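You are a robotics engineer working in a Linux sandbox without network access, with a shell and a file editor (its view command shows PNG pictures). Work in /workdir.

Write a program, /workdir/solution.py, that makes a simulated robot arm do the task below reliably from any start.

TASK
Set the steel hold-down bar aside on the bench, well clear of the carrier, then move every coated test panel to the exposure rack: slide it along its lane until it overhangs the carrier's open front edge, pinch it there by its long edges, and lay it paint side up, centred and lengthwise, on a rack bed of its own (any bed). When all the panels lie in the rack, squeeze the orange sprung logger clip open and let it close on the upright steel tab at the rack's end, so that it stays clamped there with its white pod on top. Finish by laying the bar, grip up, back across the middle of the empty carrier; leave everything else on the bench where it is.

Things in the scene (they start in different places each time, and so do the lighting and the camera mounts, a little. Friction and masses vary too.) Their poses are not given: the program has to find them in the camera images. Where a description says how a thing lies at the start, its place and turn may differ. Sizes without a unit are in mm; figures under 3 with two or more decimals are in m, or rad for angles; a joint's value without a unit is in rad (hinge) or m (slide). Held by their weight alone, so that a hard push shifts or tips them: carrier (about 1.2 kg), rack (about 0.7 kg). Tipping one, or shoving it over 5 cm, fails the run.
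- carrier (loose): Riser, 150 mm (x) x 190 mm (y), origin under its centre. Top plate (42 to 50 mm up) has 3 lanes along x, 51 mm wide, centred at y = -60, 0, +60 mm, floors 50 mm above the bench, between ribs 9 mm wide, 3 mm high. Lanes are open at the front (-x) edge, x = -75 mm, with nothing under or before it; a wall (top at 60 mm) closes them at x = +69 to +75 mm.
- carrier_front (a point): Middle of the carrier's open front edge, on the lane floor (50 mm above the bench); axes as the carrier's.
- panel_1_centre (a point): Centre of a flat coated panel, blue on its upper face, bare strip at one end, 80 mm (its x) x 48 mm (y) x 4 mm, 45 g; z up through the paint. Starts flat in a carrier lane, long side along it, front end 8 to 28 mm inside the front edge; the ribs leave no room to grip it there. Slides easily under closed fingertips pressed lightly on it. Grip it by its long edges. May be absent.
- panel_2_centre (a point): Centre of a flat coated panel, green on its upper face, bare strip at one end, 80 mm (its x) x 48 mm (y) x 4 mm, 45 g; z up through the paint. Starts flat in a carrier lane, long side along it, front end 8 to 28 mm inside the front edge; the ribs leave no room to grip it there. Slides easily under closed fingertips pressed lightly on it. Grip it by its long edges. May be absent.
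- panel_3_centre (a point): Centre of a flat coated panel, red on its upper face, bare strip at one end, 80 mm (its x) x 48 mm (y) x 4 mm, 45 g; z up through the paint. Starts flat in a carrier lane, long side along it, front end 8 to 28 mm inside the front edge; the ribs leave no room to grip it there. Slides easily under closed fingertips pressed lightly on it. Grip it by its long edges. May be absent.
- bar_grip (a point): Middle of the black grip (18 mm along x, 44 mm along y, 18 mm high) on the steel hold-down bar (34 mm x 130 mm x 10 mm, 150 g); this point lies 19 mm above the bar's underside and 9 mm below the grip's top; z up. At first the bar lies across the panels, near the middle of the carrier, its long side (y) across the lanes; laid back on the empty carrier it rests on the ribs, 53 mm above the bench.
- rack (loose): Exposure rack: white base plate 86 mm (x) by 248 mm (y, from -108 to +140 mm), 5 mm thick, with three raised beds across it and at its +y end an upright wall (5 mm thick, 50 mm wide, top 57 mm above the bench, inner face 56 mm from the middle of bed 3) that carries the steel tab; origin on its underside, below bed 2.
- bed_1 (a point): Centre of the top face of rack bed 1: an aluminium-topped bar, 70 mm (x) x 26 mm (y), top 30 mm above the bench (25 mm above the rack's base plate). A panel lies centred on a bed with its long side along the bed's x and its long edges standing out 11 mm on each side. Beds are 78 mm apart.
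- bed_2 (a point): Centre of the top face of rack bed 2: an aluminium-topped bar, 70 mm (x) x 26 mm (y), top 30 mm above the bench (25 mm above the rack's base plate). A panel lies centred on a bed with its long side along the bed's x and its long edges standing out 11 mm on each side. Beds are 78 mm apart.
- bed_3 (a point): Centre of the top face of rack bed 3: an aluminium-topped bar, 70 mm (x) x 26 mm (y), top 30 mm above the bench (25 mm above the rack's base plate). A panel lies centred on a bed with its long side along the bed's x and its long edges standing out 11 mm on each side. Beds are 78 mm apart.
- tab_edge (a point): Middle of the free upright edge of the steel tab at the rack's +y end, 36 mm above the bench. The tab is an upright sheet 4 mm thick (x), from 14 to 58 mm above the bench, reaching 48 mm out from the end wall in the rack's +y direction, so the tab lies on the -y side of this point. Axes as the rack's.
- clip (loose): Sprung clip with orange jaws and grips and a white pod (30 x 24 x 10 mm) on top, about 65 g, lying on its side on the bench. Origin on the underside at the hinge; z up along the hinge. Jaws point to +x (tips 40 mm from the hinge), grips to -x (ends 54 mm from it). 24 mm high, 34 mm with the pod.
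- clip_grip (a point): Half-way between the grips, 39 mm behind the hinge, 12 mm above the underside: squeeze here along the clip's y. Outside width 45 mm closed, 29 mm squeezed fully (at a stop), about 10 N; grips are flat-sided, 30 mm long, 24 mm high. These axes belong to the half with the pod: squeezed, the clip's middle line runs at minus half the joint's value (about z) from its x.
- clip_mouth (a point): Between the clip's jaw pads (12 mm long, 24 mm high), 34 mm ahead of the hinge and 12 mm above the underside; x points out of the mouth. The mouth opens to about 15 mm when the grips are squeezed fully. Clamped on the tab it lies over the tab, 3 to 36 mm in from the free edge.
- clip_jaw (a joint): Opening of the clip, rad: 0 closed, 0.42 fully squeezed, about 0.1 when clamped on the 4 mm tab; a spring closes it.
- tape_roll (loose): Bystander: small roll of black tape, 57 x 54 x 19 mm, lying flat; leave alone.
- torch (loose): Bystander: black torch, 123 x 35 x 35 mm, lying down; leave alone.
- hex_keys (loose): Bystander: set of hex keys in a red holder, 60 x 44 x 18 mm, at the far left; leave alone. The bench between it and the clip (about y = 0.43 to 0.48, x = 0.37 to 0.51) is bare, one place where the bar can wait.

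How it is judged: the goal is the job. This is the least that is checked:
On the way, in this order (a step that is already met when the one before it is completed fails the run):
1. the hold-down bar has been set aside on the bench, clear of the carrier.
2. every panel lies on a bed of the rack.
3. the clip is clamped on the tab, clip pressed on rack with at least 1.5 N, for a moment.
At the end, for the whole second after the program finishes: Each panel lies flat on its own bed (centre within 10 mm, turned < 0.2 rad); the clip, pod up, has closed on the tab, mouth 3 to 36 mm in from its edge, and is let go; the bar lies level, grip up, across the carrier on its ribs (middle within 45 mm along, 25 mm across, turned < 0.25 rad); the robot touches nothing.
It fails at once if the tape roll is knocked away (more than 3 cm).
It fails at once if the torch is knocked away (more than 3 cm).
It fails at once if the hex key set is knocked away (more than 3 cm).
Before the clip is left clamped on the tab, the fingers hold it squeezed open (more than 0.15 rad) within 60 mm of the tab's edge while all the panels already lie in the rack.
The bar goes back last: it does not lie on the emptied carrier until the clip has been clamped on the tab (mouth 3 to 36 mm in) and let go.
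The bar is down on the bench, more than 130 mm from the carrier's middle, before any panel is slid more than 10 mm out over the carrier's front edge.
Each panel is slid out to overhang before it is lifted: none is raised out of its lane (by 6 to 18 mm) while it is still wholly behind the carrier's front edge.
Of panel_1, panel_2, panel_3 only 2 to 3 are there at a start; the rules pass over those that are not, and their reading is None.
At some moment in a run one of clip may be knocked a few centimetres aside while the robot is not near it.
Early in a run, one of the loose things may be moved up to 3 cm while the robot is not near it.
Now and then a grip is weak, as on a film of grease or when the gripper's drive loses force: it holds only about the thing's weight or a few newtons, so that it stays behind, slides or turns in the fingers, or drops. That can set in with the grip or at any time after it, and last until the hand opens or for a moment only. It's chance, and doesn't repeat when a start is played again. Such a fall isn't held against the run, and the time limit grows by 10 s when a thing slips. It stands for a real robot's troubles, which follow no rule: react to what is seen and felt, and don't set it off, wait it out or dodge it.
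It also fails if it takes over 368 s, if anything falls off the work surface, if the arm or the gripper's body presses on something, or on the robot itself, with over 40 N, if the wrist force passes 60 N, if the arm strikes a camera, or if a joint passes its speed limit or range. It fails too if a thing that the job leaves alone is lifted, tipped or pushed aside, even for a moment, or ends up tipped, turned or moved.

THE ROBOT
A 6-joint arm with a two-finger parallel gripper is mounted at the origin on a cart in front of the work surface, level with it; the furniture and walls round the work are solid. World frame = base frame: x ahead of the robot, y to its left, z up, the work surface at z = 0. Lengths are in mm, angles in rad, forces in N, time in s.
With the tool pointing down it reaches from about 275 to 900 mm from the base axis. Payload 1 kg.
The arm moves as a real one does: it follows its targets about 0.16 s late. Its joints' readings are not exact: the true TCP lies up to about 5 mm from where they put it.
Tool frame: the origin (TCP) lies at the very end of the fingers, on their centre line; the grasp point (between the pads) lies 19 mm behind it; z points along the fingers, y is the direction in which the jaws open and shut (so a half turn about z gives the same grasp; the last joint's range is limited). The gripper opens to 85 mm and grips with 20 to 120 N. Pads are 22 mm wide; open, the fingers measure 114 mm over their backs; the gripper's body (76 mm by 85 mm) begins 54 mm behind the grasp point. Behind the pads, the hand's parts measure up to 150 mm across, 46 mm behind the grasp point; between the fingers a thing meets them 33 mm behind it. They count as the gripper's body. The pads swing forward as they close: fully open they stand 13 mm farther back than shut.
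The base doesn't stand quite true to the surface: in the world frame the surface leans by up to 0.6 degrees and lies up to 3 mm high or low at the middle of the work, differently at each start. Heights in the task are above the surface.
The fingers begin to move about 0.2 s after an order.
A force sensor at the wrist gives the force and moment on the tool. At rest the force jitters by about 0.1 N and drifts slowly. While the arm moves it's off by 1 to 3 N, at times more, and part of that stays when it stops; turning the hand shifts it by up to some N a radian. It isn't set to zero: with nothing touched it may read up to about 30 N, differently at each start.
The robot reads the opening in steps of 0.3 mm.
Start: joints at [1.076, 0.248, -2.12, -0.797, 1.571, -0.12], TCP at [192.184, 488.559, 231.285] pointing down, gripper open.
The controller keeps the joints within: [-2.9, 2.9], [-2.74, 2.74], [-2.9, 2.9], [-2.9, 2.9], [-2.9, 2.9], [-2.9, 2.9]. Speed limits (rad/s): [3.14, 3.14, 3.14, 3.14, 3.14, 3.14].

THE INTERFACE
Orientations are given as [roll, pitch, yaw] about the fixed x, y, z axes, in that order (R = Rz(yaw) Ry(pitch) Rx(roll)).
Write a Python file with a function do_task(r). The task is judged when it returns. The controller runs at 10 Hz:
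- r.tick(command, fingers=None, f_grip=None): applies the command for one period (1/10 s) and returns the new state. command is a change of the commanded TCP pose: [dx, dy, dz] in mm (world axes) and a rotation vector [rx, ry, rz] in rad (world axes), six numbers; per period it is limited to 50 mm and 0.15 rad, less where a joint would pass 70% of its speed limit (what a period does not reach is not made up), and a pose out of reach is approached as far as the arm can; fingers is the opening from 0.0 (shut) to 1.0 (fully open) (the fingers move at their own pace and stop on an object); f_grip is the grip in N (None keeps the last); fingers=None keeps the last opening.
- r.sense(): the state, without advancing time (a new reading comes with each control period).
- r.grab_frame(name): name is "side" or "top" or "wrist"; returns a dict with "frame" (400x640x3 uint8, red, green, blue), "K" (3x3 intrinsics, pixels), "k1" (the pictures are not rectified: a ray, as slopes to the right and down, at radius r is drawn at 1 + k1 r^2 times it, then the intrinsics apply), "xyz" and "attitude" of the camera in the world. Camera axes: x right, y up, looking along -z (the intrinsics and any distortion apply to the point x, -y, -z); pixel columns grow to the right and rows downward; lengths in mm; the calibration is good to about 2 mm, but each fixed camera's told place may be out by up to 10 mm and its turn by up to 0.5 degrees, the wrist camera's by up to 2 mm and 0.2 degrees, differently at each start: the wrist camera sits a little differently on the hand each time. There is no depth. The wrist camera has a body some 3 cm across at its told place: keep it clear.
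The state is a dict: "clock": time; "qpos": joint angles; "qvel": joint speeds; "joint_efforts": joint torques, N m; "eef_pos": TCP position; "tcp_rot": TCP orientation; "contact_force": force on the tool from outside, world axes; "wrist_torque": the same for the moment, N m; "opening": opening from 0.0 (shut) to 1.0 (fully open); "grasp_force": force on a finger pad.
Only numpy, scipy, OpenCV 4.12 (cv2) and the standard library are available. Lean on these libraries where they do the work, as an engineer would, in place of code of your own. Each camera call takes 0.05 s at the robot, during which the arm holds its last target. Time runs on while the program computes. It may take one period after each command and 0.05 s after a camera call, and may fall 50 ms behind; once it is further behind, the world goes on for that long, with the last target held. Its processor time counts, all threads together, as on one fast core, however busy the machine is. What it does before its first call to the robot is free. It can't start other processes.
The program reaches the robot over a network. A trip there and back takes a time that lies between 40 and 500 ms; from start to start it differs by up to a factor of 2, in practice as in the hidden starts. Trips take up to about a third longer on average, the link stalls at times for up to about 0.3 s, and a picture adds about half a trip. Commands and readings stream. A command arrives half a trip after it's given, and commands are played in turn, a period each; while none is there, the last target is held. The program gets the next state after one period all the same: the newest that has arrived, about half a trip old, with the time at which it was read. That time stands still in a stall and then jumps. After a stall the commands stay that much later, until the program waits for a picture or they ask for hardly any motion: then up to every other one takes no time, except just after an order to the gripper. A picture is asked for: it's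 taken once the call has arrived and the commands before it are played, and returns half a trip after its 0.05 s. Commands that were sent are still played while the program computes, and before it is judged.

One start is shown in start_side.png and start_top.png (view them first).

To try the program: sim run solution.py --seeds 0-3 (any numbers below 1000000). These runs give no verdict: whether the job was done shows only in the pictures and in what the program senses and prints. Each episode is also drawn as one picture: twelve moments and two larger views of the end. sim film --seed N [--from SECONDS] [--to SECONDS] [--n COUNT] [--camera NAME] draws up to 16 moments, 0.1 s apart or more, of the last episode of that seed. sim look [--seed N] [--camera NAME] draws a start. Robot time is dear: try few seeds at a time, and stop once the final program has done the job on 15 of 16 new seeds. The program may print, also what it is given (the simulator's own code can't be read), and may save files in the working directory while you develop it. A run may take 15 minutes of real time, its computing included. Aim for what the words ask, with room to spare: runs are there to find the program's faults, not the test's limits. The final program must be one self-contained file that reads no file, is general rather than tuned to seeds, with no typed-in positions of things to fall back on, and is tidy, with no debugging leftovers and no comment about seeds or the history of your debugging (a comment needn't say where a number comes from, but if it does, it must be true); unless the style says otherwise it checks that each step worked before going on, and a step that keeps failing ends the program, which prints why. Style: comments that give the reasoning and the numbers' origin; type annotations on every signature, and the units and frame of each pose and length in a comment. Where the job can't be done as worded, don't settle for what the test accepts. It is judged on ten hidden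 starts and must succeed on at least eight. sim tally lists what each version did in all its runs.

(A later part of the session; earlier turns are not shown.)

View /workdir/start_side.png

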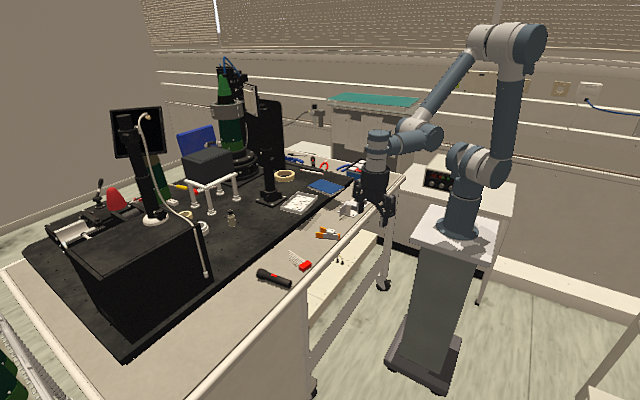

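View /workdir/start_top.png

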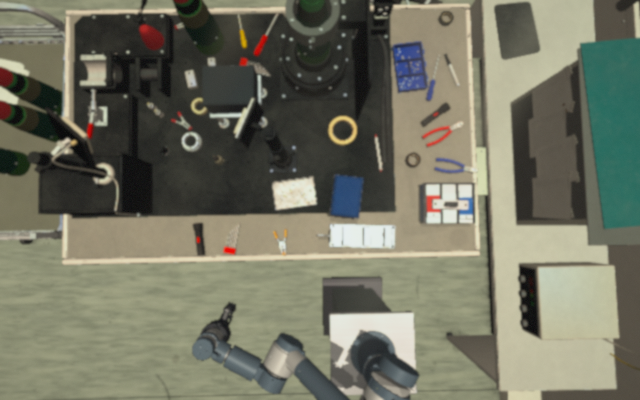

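```bash
cd /workdir; cat > dev/part1.py <<'E'
"""Moves the coated panels from the carrier to the exposure rack, clamps the logger clip on the
rack's tab and lays the hold-down bar back.

Things are found with the wrist camera, by fitting models made of boxes to the edges in its pictures.
Every step looks, acts and looks again; after a slip it finds the thing wherever it fell and starts over.

Units: lengths in mm, angles in rad, forces in N, times in s. "World" is the base frame as the joint
readings give it. That is up to 5 mm off, but camera and fingers share the error, so it cancels.
A Pose maps a thing's own frame (described at its model) to the world, unless a comment says otherwise.
"""
from __future__ import annotations

from dataclasses import dataclass
from itertools import product
from typing import Any, Callable, Iterable, Iterator, Sequence

import cv2
import numpy as np
from numpy.typing import ArrayLike
from scipy.ndimage import maximum_filter
from scipy.optimize import least_squares
from scipy.spatial.transform import Rotation

Array = np.ndarray


class StepFailed(Exception):
    """One attempt at a step did not work; the step may be tried again."""


class GiveUp(Exception):
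    """The job cannot go on."""


# ------------------------------------------------------------------------------------------ geometry

def wrap(angle: float, period: float = 2 * np.pi) -> float:
    """The equivalent angle nearest to zero, rad."""
    return (angle + period / 2) % period - period / 2


@dataclass(frozen=True)
class Pose:
    p: Array  # origin in the parent frame, mm
    R: Array  # columns: own axes in the parent frame

    @staticmethod
    def at(x: float = 0, y: float = 0, z: float = 0, yaw: float = 0, pitch: float = 0, roll: float = 0) -> Pose:
        return Pose(np.array([x, y, z], float), Rotation.from_euler("xyz", [roll, pitch, yaw]).as_matrix())

    def __matmul__(self, other: Pose) -> Pose:
        return Pose(self.apply(other.p), self.R @ other.R)

    def apply(self, points: ArrayLike) -> Array:
        """Points in the own frame -> parent frame, mm."""
        return np.asarray(points, float) @ self.R.T + self.p

    def inv(self) -> Pose:
        return Pose(-self.R.T @ self.p, self.R.T)

    def raised(self, dz: float) -> Pose:
        """Shifted by dz mm along the parent's z."""
        return Pose(self.p + [0, 0, dz], self.R)

    def level(self) -> Pose:
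        """The same place and heading without the tilt."""
        return Pose.at(*self.p, yaw=self.yaw)

    @property
    def yaw(self) -> float:
        return float(np.arctan2(self.R[1, 0], self.R[0, 0]))

    @property
    def tilt(self) -> float:
        """Angle between the own and the parent's z axis, rad."""
        return float(np.arccos(np.clip(self.R[2, 2], -1, 1)))


def hand_down(x: float, y: float, z: float, yaw: float = 0) -> Pose:
    """Tool pose pointing down, mm. The camera sits on the tool's +x side, which heads along yaw."""
    return Pose.at(x, y, z, yaw=yaw, roll=np.pi)


# -------------------------------------------------------------------------------------------- models

@dataclass(frozen=True)
class Part:
    """A box or a disc of a thing. `cue` names the picture channel (View.cue) in which it stands out
    from its surroundings; a part without one only hides others and is an obstacle."""
    pose: Pose  # its centre in the thing's frame
    half: Array  # half sizes, mm
    cue: str | None
    disc: bool = False

    def outline(self, side: int = 1) -> Array:
        """Corners of the top (side 1) or bottom (-1) face, anticlockwise, in the thing's frame, mm."""
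        if self.disc:
            turn = np.arange(12) * np.pi / 6
            ring = np.c_[np.cos(turn), np.sin(turn)]
        else:
            ring = np.array([[1, 1], [-1, 1], [-1, -1], [1, -1]])
        return self.pose.apply(np.c_[ring, np.full(len(ring), side)] * self.half)


Model = Sequence[Part]


def box(x: tuple[float, float], y: tuple[float, float], z: tuple[float, float], cue: str | None = None,
        yaw: float = 0) -> Part:
    """A box from its extents (mm, thing's frame), then swung by yaw about that frame's z axis."""
    extent = np.array([x, y, z], float)
    return Part(Pose.at(yaw=yaw) @ Pose.at(*extent.mean(1)), np.ptp(extent, axis=1) / 2, cue)


def dot(x: float, y: float, z: float, diameter: float) -> Part:
    """A dark round mark (screw head, hole) on a face that looks up; mm, thing's frame."""
    return Part(Pose.at(x, y, z + 0.3), np.array([diameter / 2, diameter / 2, 0.1]), "dark", disc=True)


# Sizes are the task's, except those of the dots, the paint's length, the thickness of the clip's grips
# and jaws and the place of its pod, which were measured in wrist pictures.

# Carrier frame: origin on the bench under its centre, lanes along x, open towards -x.
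LANES_Y, LANE_FLOOR, RIB_TOP, FRONT_X = (60, 0, -60), 50, 53, -75
CARRIER = [box((-75, 75), (-95, 95), (0, LANE_FLOOR)), box((69, 75), (-95, 95), (LANE_FLOOR, 60), "dark"),
           *(box((-75, 69), (y - 4.5, y + 4.5), (LANE_FLOOR, RIB_TOP), "dark") for y in (-90, -30, 30, 90))]

# Bar frame: origin under its middle, long side along y.
BAR = [box((-17, 17), (-65, 65), (0, 10), "light"), box((-9, 9), (-22, 22), (10, 28), "dark"),
       dot(0, 55, 10, 8), dot(0, -55, 10, 8)]

# Rack frame: origin on the bench under bed 2, beds along x, tab towards +y.
BEDS_Y, BED_TOP, TAB_EDGE_Y = (-78, 0, 78), 30, 187
RACK = [box((-43, 43), (-108, 140), (4, 5), "light"),
        *(dot(x, y, 5, 7) for x in (-36, 36) for y in (-101, 130)),
        *(box((-35, 35), (y - 13, y + 13), (5, BED_TOP)) for y in BEDS_Y),
        box((-25, 25), (134, 139), (5, 57)), box((-2, 2), (139, TAB_EDGE_Y), (14, 58))]

# Panel frame: origin at its centre, z through the paint, the bare strip with its hole towards -x.
PANELS = {colour: [box((-24, 40), (-24, 24), (1.8, 2), colour), dot(-32, 0, 2, 5.5),
                   box((-40, 40), (-24, 24), (-2, 1.8))] for colour in ("red", "green", "blue")}


def clip_model(opening: float) -> Model:
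    """Clip frame: origin under the hinge, x along the middle line towards the mouth. Each half swings
    by half the opening (rad); at the stop, 0.42, the grips are parallel and 29 mm across."""
    parts = [box((-13, 17), (-12, 12), (33, 34), "light"), dot(8, 0, 34, 10)]
    for side in (1, -1):
        parts += [box((-54, -24), (side * 7.5, side * 14.5), (0, 24), "orange", -side * (0.42 - opening) / 2),
                  box((28, 40), (0, side * 5), (0, 24), "orange", side * opening / 2),
                  box((-24, 28), (0, side * 9), (0, 24))]
    return parts


CLIP_SHUT, CLIP_ON_TAB, CLIP_SQUEEZED = clip_model(0), clip_model(0.1), clip_model(0.42)

# Tool frame: the black faces of the fully open pads, which stand 13 mm behind the TCP.
OPEN_PADS = [box((-11, 11), (side * 42.5, side * 43.5), (-50, -13), "dark") for side in (1, -1)]


# -------------------------------------------------------------------------------------------- vision

class View:
    """One wrist picture with the camera's pose in the world."""
    HAND_ROW = 232  # the fingers and the hand fill most of the picture below this row

    def __init__(self, frame: dict[str, Any], mount_error: ArrayLike = (0, 0, 0), last_row: int = HAND_ROW) -> None:
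        """mount_error: the camera's true place less its told one, camera axes, mm."""
        self.rgb = cv2.GaussianBlur(frame["frame"].astype(np.float32), (0, 0), 0.7)
        self.K, self.k1, self.last_row = np.asarray(frame["K"]), frame["k1"], last_row
        turn = Rotation.from_euler("xyz", frame["attitude"]).as_matrix()
        self.camera = Pose(frame["xyz"] + turn @ mount_error, turn)
        self._cues: dict[str, Array] = {}

    def cue(self, name: str) -> Array:
        """A channel in which parts of that kind are higher than their surroundings, by the order of 1.
        Logarithms and ratios keep the size of that step the same in light and in shadow."""
        if name not in self._cues:
            r, g, b = cv2.split(self.rgb)
            value = np.maximum(np.maximum(r, g), b) + 20  # the 20 keeps the noise of black pixels down
            self._cues[name] = {
                "dark": lambda: -np.log(value),
                "light": lambda: 2 * np.log((r + g + b) / 3 + 20),
                "red": lambda: np.clip(2 * (r - 1.6 * np.maximum(g, b)) / value, 0, 1),
                "green": lambda: np.clip(5 * (g - 1.08 * np.maximum(r, b)) / value, 0, 1),
                "blue": lambda: np.clip(3 * (b - np.maximum(1.3 * r, g)) / value, 0, 1),
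                "orange": lambda: np.clip(1.5 * (np.minimum(r, 2 * g) - 1.8 * b) / value, 0, 1),
            }[name]()
        return self._cues[name]

    def project(self, points: Array) -> Array:
        """World points (mm) -> pixels (column, row)."""
        local = (points - self.camera.p) @ self.camera.R
        slope = local[..., :2] * [1, -1] / np.maximum(-local[..., 2:], 1)
        # Far outside the picture the distortion polynomial would fold rays back into it.
        slope *= 1 + self.k1 * np.minimum(np.sum(slope ** 2, -1, keepdims=True), 3)
        return slope * self.K.diagonal()[:2] + self.K[:2, 2]

    def shows(self, pixels: Array) -> Array:
        return np.all((pixels > 3) & (pixels < [self.rgb.shape[1] - 4, self.last_row]), -1)

    def sample(self, cue: str, pixels: Array) -> Array:
        """The cue at a 2-D array of pixels."""
        return cv2.remap(self.cue(cue), pixels.astype(np.float32), None, cv2.INTER_LINEAR,
                         borderMode=cv2.BORDER_REPLICATE)


@dataclass
class Edges:
    """Points on a model's outlines, and what a view shows there."""
    points: Array  # thing's frame, mm
    normals: Array  # outwards, in the picture
    found: Array  # pixel of the best edge along the normal
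    offsets: Array  # its distance outwards from the projected point, px; inf where there is none


@dataclass(frozen=True)
class Fit:
    pose: Pose
    support: float  # share of the model's outline that lies on edges in the pictures


def hidden(points: Array, eye: Array, parts: Iterable[Part]) -> Array:
    """Which points a part hides from the eye (all in the thing's frame, mm), by the slab test."""
    result = np.zeros(len(points), bool)
    for part in parts:
        start, ray = (points - part.pose.p) @ part.pose.R, (eye - points) @ part.pose.R + 1e-9
        half = np.maximum(part.half - 0.05, 0.01)  # a part does not hide what merely rests on it
        near, far = np.sort([(-half - start) / ray, (half - start) / ray], axis=0)
        result |= np.maximum(near.max(1), 1e-3) < far.min(1)
    return result


def find_edges(view: View, model: Model, pose: Pose, reach: float, cover: Model = ()) -> Edges:
    """Searches up to `reach` px across the silhouette of each part for the fall in its cue.
    `cover` holds parts of other things, in this thing's frame, that may hide it."""
    eye = pose.inv().apply(view.camera.p)
    steps = np.arange(-reach - 1, reach + 1.1, 0.5)
    results = []
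    for part in (part for part in model if part.cue):
        corners = np.vstack([part.outline(1), part.outline(-1)])
        hull = corners[cv2.convexHull(view.project(pose.apply(corners)).astype(np.float32), returnPoints=False)[:, 0]]
        sides = np.roll(hull, -1, 0) - hull
        lengths = np.linalg.norm(sides, axis=1)
        counts = np.where(lengths > 1, np.ceil(lengths / 3), 0).astype(int)  # a point every 3 mm
        along = np.repeat(sides, counts, 0)
        points = np.repeat(hull, counts, 0) + along * np.concatenate([(np.arange(n) + 0.5) / n for n in counts])[:, None]
        pixels = view.project(pose.apply(points))
        tangents = view.project(pose.apply(points + 0.01 * along)) - pixels
        normals = tangents[:, ::-1] * [1, -1] / (np.linalg.norm(tangents, axis=1, keepdims=True) + 1e-9)
        profile = view.sample(part.cue, pixels[:, None] + steps[:, None] * normals[:, None])
        fall = profile[:, :-4] - profile[:, 4:]  # over 2 px
        peak = (fall == maximum_filter(fall, (1, 3))) & (fall > 0.12)
        peak[:, [0, -1]] = False
        merit = peak * np.sqrt(np.abs(fall)) * np.exp(-0.5 * (steps[2:-2] / reach) ** 2)
        best = np.clip(merit.argmax(1), 1, fall.shape[1] - 2)
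        before, top, after = (fall[np.arange(len(best)), best + k] for k in (-1, 0, 1))
        offsets = steps[2:-2][best] + 0.25 * np.clip((after - before) / (2 * top - before - after + 1e-9), -1, 1)
        found = pixels + offsets[:, None] * normals
        offsets[~peak.any(1)] = np.inf
        keep = view.shows(pixels) & ~hidden(points, eye, [*(p for p in model if p is not part and not p.disc), *cover])
        results.append((points[keep], normals[keep], found[keep], offsets[keep]))
    return Edges(*map(np.concatenate, zip(*results)))


# How far a fit is expected to move from its first guess: x, y, z (mm), roll, pitch, yaw (rad), thing's axes.
LEVEL = (20, 20, 10, 0.001, 0.001, 0.3)
SAME_HEIGHT = (20, 20, 0.05, 0.001, 0.001, 0.3)
ANYHOW = (20, 20, 20, 0.2, 0.2, 0.3)


def refine(views: Sequence[View], model: Model, guess: Pose, freedom: Sequence[float],
           cover: Sequence[tuple[Model, Pose]] = ()) -> Fit:
    """Pulls the model onto the edges in all views, searching ever closer. A seventh parameter swells
    the outlines (px): blur shifts edges in a non-linear cue, which would be mistaken for distance."""
    def moved(x: Array) -> Pose:
        return guess @ Pose(x[:3], Rotation.from_rotvec(x[3:6]).as_matrix())

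    def residuals(x: Array) -> Array:  # px
        pose = moved(x)
        return np.concatenate([
            (np.sum((e.found - view.project(pose.apply(e.points))) * e.normals, 1) - x[6])[np.isfinite(e.offsets)]
            for view, e in zip(views, edges)] + [x / spread])

    def loss(z: Array) -> Array:
        """Cauchy's for the edges, of which those of shadows are outliers; plain squares for the priors."""
        rho = np.array([np.log1p(z), 1 / (1 + z), np.zeros_like(z)])
        rho[0, -7:], rho[1, -7:] = z[-7:], 1
        return rho

    x, spread = np.zeros(7), np.array([*freedom, 0.2])
    covering = [Part(guess.inv() @ pose @ part.pose, part.half, None) for parts, pose in cover for part in parts]
    for reach in (8, 5, 3, 2):
        edges = [find_edges(view, model, moved(x), reach, covering) for view in views]
        x = least_squares(residuals, x, x_scale=spread, loss=loss, f_scale=reach / 5, max_nfev=6).x
    offsets = np.concatenate([find_edges(view, model, moved(x), 2, covering).offsets for view in views])
    # A few visible points prove nothing, so the share is taken of at least 40 a view.
    return Fit(moved(x), np.sum(np.abs(offsets - x[6]) < 1) / max(len(offsets), 40 * len(views)))


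def best_fit(views: Sequence[View], model: Model, guesses: Iterable[Pose], freedom: Sequence[float],
             cover: Sequence[tuple[Model, Pose]] = ()) -> Fit:
    return max((refine(views, model, guess, freedom, cover) for guess in guesses), key=lambda fit: fit.support,
               default=Fit(Pose.at(), 0))


def template_guesses(view: View, model: Model, z: float, yaws: Array, area: Array, count: int = 3) -> list[Pose]:
    """Likeliest poses of a thing that stands level at world height z within area (world, mm:
    [[x from, to], [y from, to]]). The picture is rectified to the height of each part's top, and its
    gradients are correlated with the normals of that part's outline, for every yaw."""
    cell = 2.5  # mm
    parts = [part for part in model if part.cue]
    rim = int(max(np.linalg.norm(part.outline()[:, :2], axis=1).max() for part in parts) / cell) + 2
    xs, ys = (low + cell * np.arange(-rim, (high - low) / cell + rim) for low, high in area)
    scores = np.zeros((len(yaws), len(xs) - 2 * rim, len(ys) - 2 * rim), np.float32)
    for cue, top in {(part.cue, round(part.outline()[0, 2])) for part in parts}:
        pixels = view.project(np.stack(np.broadcast_arrays(xs[:, None], ys, z + top), -1))
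        fall = -np.dstack(np.gradient(cv2.GaussianBlur(view.sample(cue, pixels), (0, 0), 0.7)))
        fall *= view.shows(pixels)[..., None] / (np.linalg.norm(fall, axis=2, keepdims=True) + 0.1)
        for score, yaw in zip(scores, yaws):
            shape = np.zeros((2 * rim + 1, 2 * rim + 1), np.uint8)
            for part in parts:
                if (part.cue, round(part.outline()[0, 2])) == (cue, top):
                    corners = Pose.at(yaw=yaw).apply(part.outline())[:, 1::-1] / cell + rim
                    cv2.fillConvexPoly(shape, np.int32(corners * 16), 255, cv2.LINE_AA, shift=4)
            score += cv2.matchTemplate(fall, -np.dstack(np.gradient(shape.astype(np.float32))), cv2.TM_CCORR)
    guesses = []
    for _ in range(count):
        k, i, j = np.unravel_index(scores.argmax(), scores.shape)
        guesses.append(Pose.at(xs[i + rim], ys[j + rim], z, yaws[k]))
        scores[max(k - 3, 0):k + 4, max(i - 4, 0):i + 5, max(j - 4, 0):j + 5] = 0
    return guesses


def paint_guesses(view: View, colour: str) -> list[Pose]:
    """Poses, at any height and tilt, that put the panel's paint on a four-cornered patch of its colour."""
    mask = np.uint8(view.cue(colour)[:view.last_row] > 0.45)
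    corners = PANELS[colour][0].outline()[::-1]
    guesses = []
    for patch in cv2.findContours(mask, cv2.RETR_EXTERNAL, cv2.CHAIN_APPROX_NONE)[0]:
        hull = cv2.convexHull(patch)
        if cv2.contourArea(patch) < 400 or len(hull) < 4:
            continue
        quad = cv2.approxPolyN(hull.astype(np.float32), 4).reshape(4, 2).astype(float)
        for start in range(4):
            _, turns, places, errors = cv2.solvePnPGeneric(
                corners, np.roll(quad, start, 0), view.K, np.array([view.k1, 0, 0, 0]), flags=cv2.SOLVEPNP_IPPE)
            for turn, place, error in zip(turns, places, errors):
                # OpenCV's camera axes are the told ones turned over about x.
                pose = view.camera @ Pose.at(roll=np.pi) @ Pose(place[:, 0], cv2.Rodrigues(turn)[0])
                if error[0] < 3 and -30 < pose.p[2] < 90 and pose.tilt < 1.5:
                    guesses.append((error[0], pose))
    return [pose for _, pose in sorted(guesses, key=lambda guess: guess[0])[:6]]
E
cat > dev/draw.py <<'E'
import numpy as np,cv2
def draw(S,view,items,scale=3,crop=True):
    im=cv2.resize(view.rgb.astype('u1')[...,::-1],None,fx=scale,fy=scale,interpolation=cv2.INTER_CUBIC);allp=[]
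    for model,pose in items:
        e=S.find_edges(view,model,pose,2);px=view.project(pose.apply(e.points));allp.append(px)
        for p,o in zip(px,e.offsets): cv2.circle(im,tuple(np.int32((p+.5)*scale)),1,(0,255,0) if abs(o)<1 else (255,0,255),-1)
    if crop:
        c=np.int32(np.vstack(allp).mean(0)*scale);h=crop if crop>1 else 300
        im=cv2.getRectSubPix(im,(2*h,int(1.4*h)),(float(c[0]),float(c[1])))
    return im
def sheet(ims,n):
    ims=ims+[ims[0]*0]*(-len(ims)%n)
    return np.vstack([np.hstack(ims[i:i+n]) for i in range(0,len(ims),n)])
E
cat > dev/t1.py <<'E'
import part1 as S,pickle,time,numpy as np,cv2
from part1 import *
from draw import *
np.set_printoptions(suppress=True,precision=2,linewidth=200)
ims=[]
for n in ('q8','q23','q26'):
    out=pickle.load(open(n+'.pkl','rb'));V=[View(f) for s,f in out]
    s,f=out[0];tool=Pose(s['eef_pos'],Rotation.from_euler('xyz',s['tcp_rot']).as_matrix())
    v=View(f,last_row=285);ft=refine([v],OPEN_PADS,tool,(2,2,2,1e-4,1e-4,1e-4));print(n,'pads',(tool.inv()@ft.pose).p,ft.support)
    ims.append(draw(S,v,[(OPEN_PADS,ft.pose)],crop=330))
    for name,m,z,yaws,area,a,b in [('car',CARRIER,0,np.arange(-.8,.8,.05),[[380,620],[-400,-100]],7,(8,9)),('bar',BAR,54,np.arange(-1.6,1.6,.1),[[380,620],[-400,-100]],7,(8,9)),('rack',RACK,0,np.arange(-.8,.8,.04),[[380,620],[-200,200]],4,(5,6)),('clip',CLIP_SHUT,0,np.arange(-3.14,3.14,.12),[[350,560],[100,520]],1,(2,3))]:
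        t=time.process_time();g=template_guesses(V[a],m,z,yaws,np.array(area));t1=time.process_time()
        fs=[refine([V[a]],m,x,LEVEL) for x in g];ft=max(fs,key=lambda f:f.support);t2=time.process_time()
        f2=refine([V[i] for i in b],m,ft.pose,LEVEL);f3=refine([V[i] for i in b],m,f2.pose,ANYHOW)
        print(name,np.array([f.support for f in fs]),ft.pose.p,round(ft.pose.yaw,3),'|',f2.pose.p,round(f2.pose.yaw,3),round(f2.support,2),'|',f3.pose.p,f3.pose.R[:2,2]*100,round(f3.support,2),np.array([t1-t,t2-t1]))
        ims.append(draw(S,V[b[0]],[(m,f2.pose)],2.3 if name in('car','rack') else 4,crop=330))
cv2.imwrite('a.png',sheet(ims,3))
E
cd dev; python3 t1.py
```

View /workdir/dev/a.png

```text
q8 pads [ 0.44  0.45 -2.5 ] 0.8333333333333334
car [0.88 0.62 0.62] [ 522.43 -263.45   -2.52] -0.056 | [ 522.13 -263.06   -2.64] -0.057 0.78 | [ 521.86 -263.05   -2.58] [ 0.9 -0. ] 0.78 [0.18 0.1 ]
bar [0.68 0.29 0.38] [ 513.58 -261.88   54.21] -0.038 | [ 513.48 -261.6    52.12] -0.042 0.67 | [ 513.19 -261.57   52.17] [2.72 0.15] 0.7 [0.19 0.06]
rack [0.93 0.93 0.67] [449.5  -24.39  -2.21] -0.045 | [449.19 -23.86  -2.16] -0.045 0.93 | [449.15 -23.62  -2.44] [0.68 0.64] 0.94 [0.27 0.08]
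clip [0.59 0.59 0.22] [452.4  244.1    2.96] 2.998 | [452.29 241.31  -2.85] 2.998 0.54 | [452.21 239.65  -4.17] [-4.54  4.5 ] 0.55 [0.33 0.08]
q23 pads [ 0.23  1.33 -3.62] 0.8297872340425532
car [0.87 0.63 0.62] [ 541.55 -293.39    4.07] -0.259 | [ 541.82 -293.07    3.8 ] -0.258 0.8 | [ 541.63 -293.24    3.69] [0.31 0.61] 0.8 [0.17 0.1 ]
bar [0.74 0.52 0.52] [ 537.02 -289.4    57.94] -0.227 | [ 536.99 -289.35   57.45] -0.231 0.7 | [ 537.18 -289.68   57.63] [-4.21 -0.9 ] 0.78 [0.19 0.06]
rack [0.93 0.78 0.61] [444.15 -35.03   2.64] 0.091 | [443.92 -34.79   2.83] 0.091 0.92 | [443.86 -34.42   2.74] [0.45 0.9 ] 0.92 [0.27 0.08]
clip [0.71 0.22 0.68] [448.54 277.05   6.36] -2.995 | [447.43 274.75   3.03] -2.965 0.54 | [449.75 275.16   0.61] [-10.5   -1.93] 0.66 [0.32 0.08]
q26 pads [-0.55  0.73 -2.85] 0.8444444444444444
car [0.88 0.63 0.64] [ 510.51 -252.07   -2.59] -0.08 | [ 509.91 -251.95   -3.09] -0.08 0.85 | [ 509.68 -251.96   -3.1 ] [0.68 0.06] 0.84 [0.17 0.1 ]
bar [0.65 0.37 0.35] [ 505.05 -247.92   53.59] -0.039 | [ 504.88 -247.97   51.32] -0.04 0.71 | [ 504.77 -248.06   50.96] [ 1.47 -1.39] 0.72 [0.19 0.06]
rack [0.95 0.69 0.65] [446.56  14.32  -3.33] 0.11 | [446.14  14.2   -4.21] 0.11 0.96 | [446.14  14.38  -4.12] [0.81 0.64] 0.97 [0.27 0.08]
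clip [0.65 0.65 0.23] [414.55 332.1   -2.5 ] -3.107 | [411.46 327.06  -3.8 ] -3.099 0.08 | [418.23 326.57 -13.33] [-19.23   2.57] 0.14 [0.33 0.08]
```

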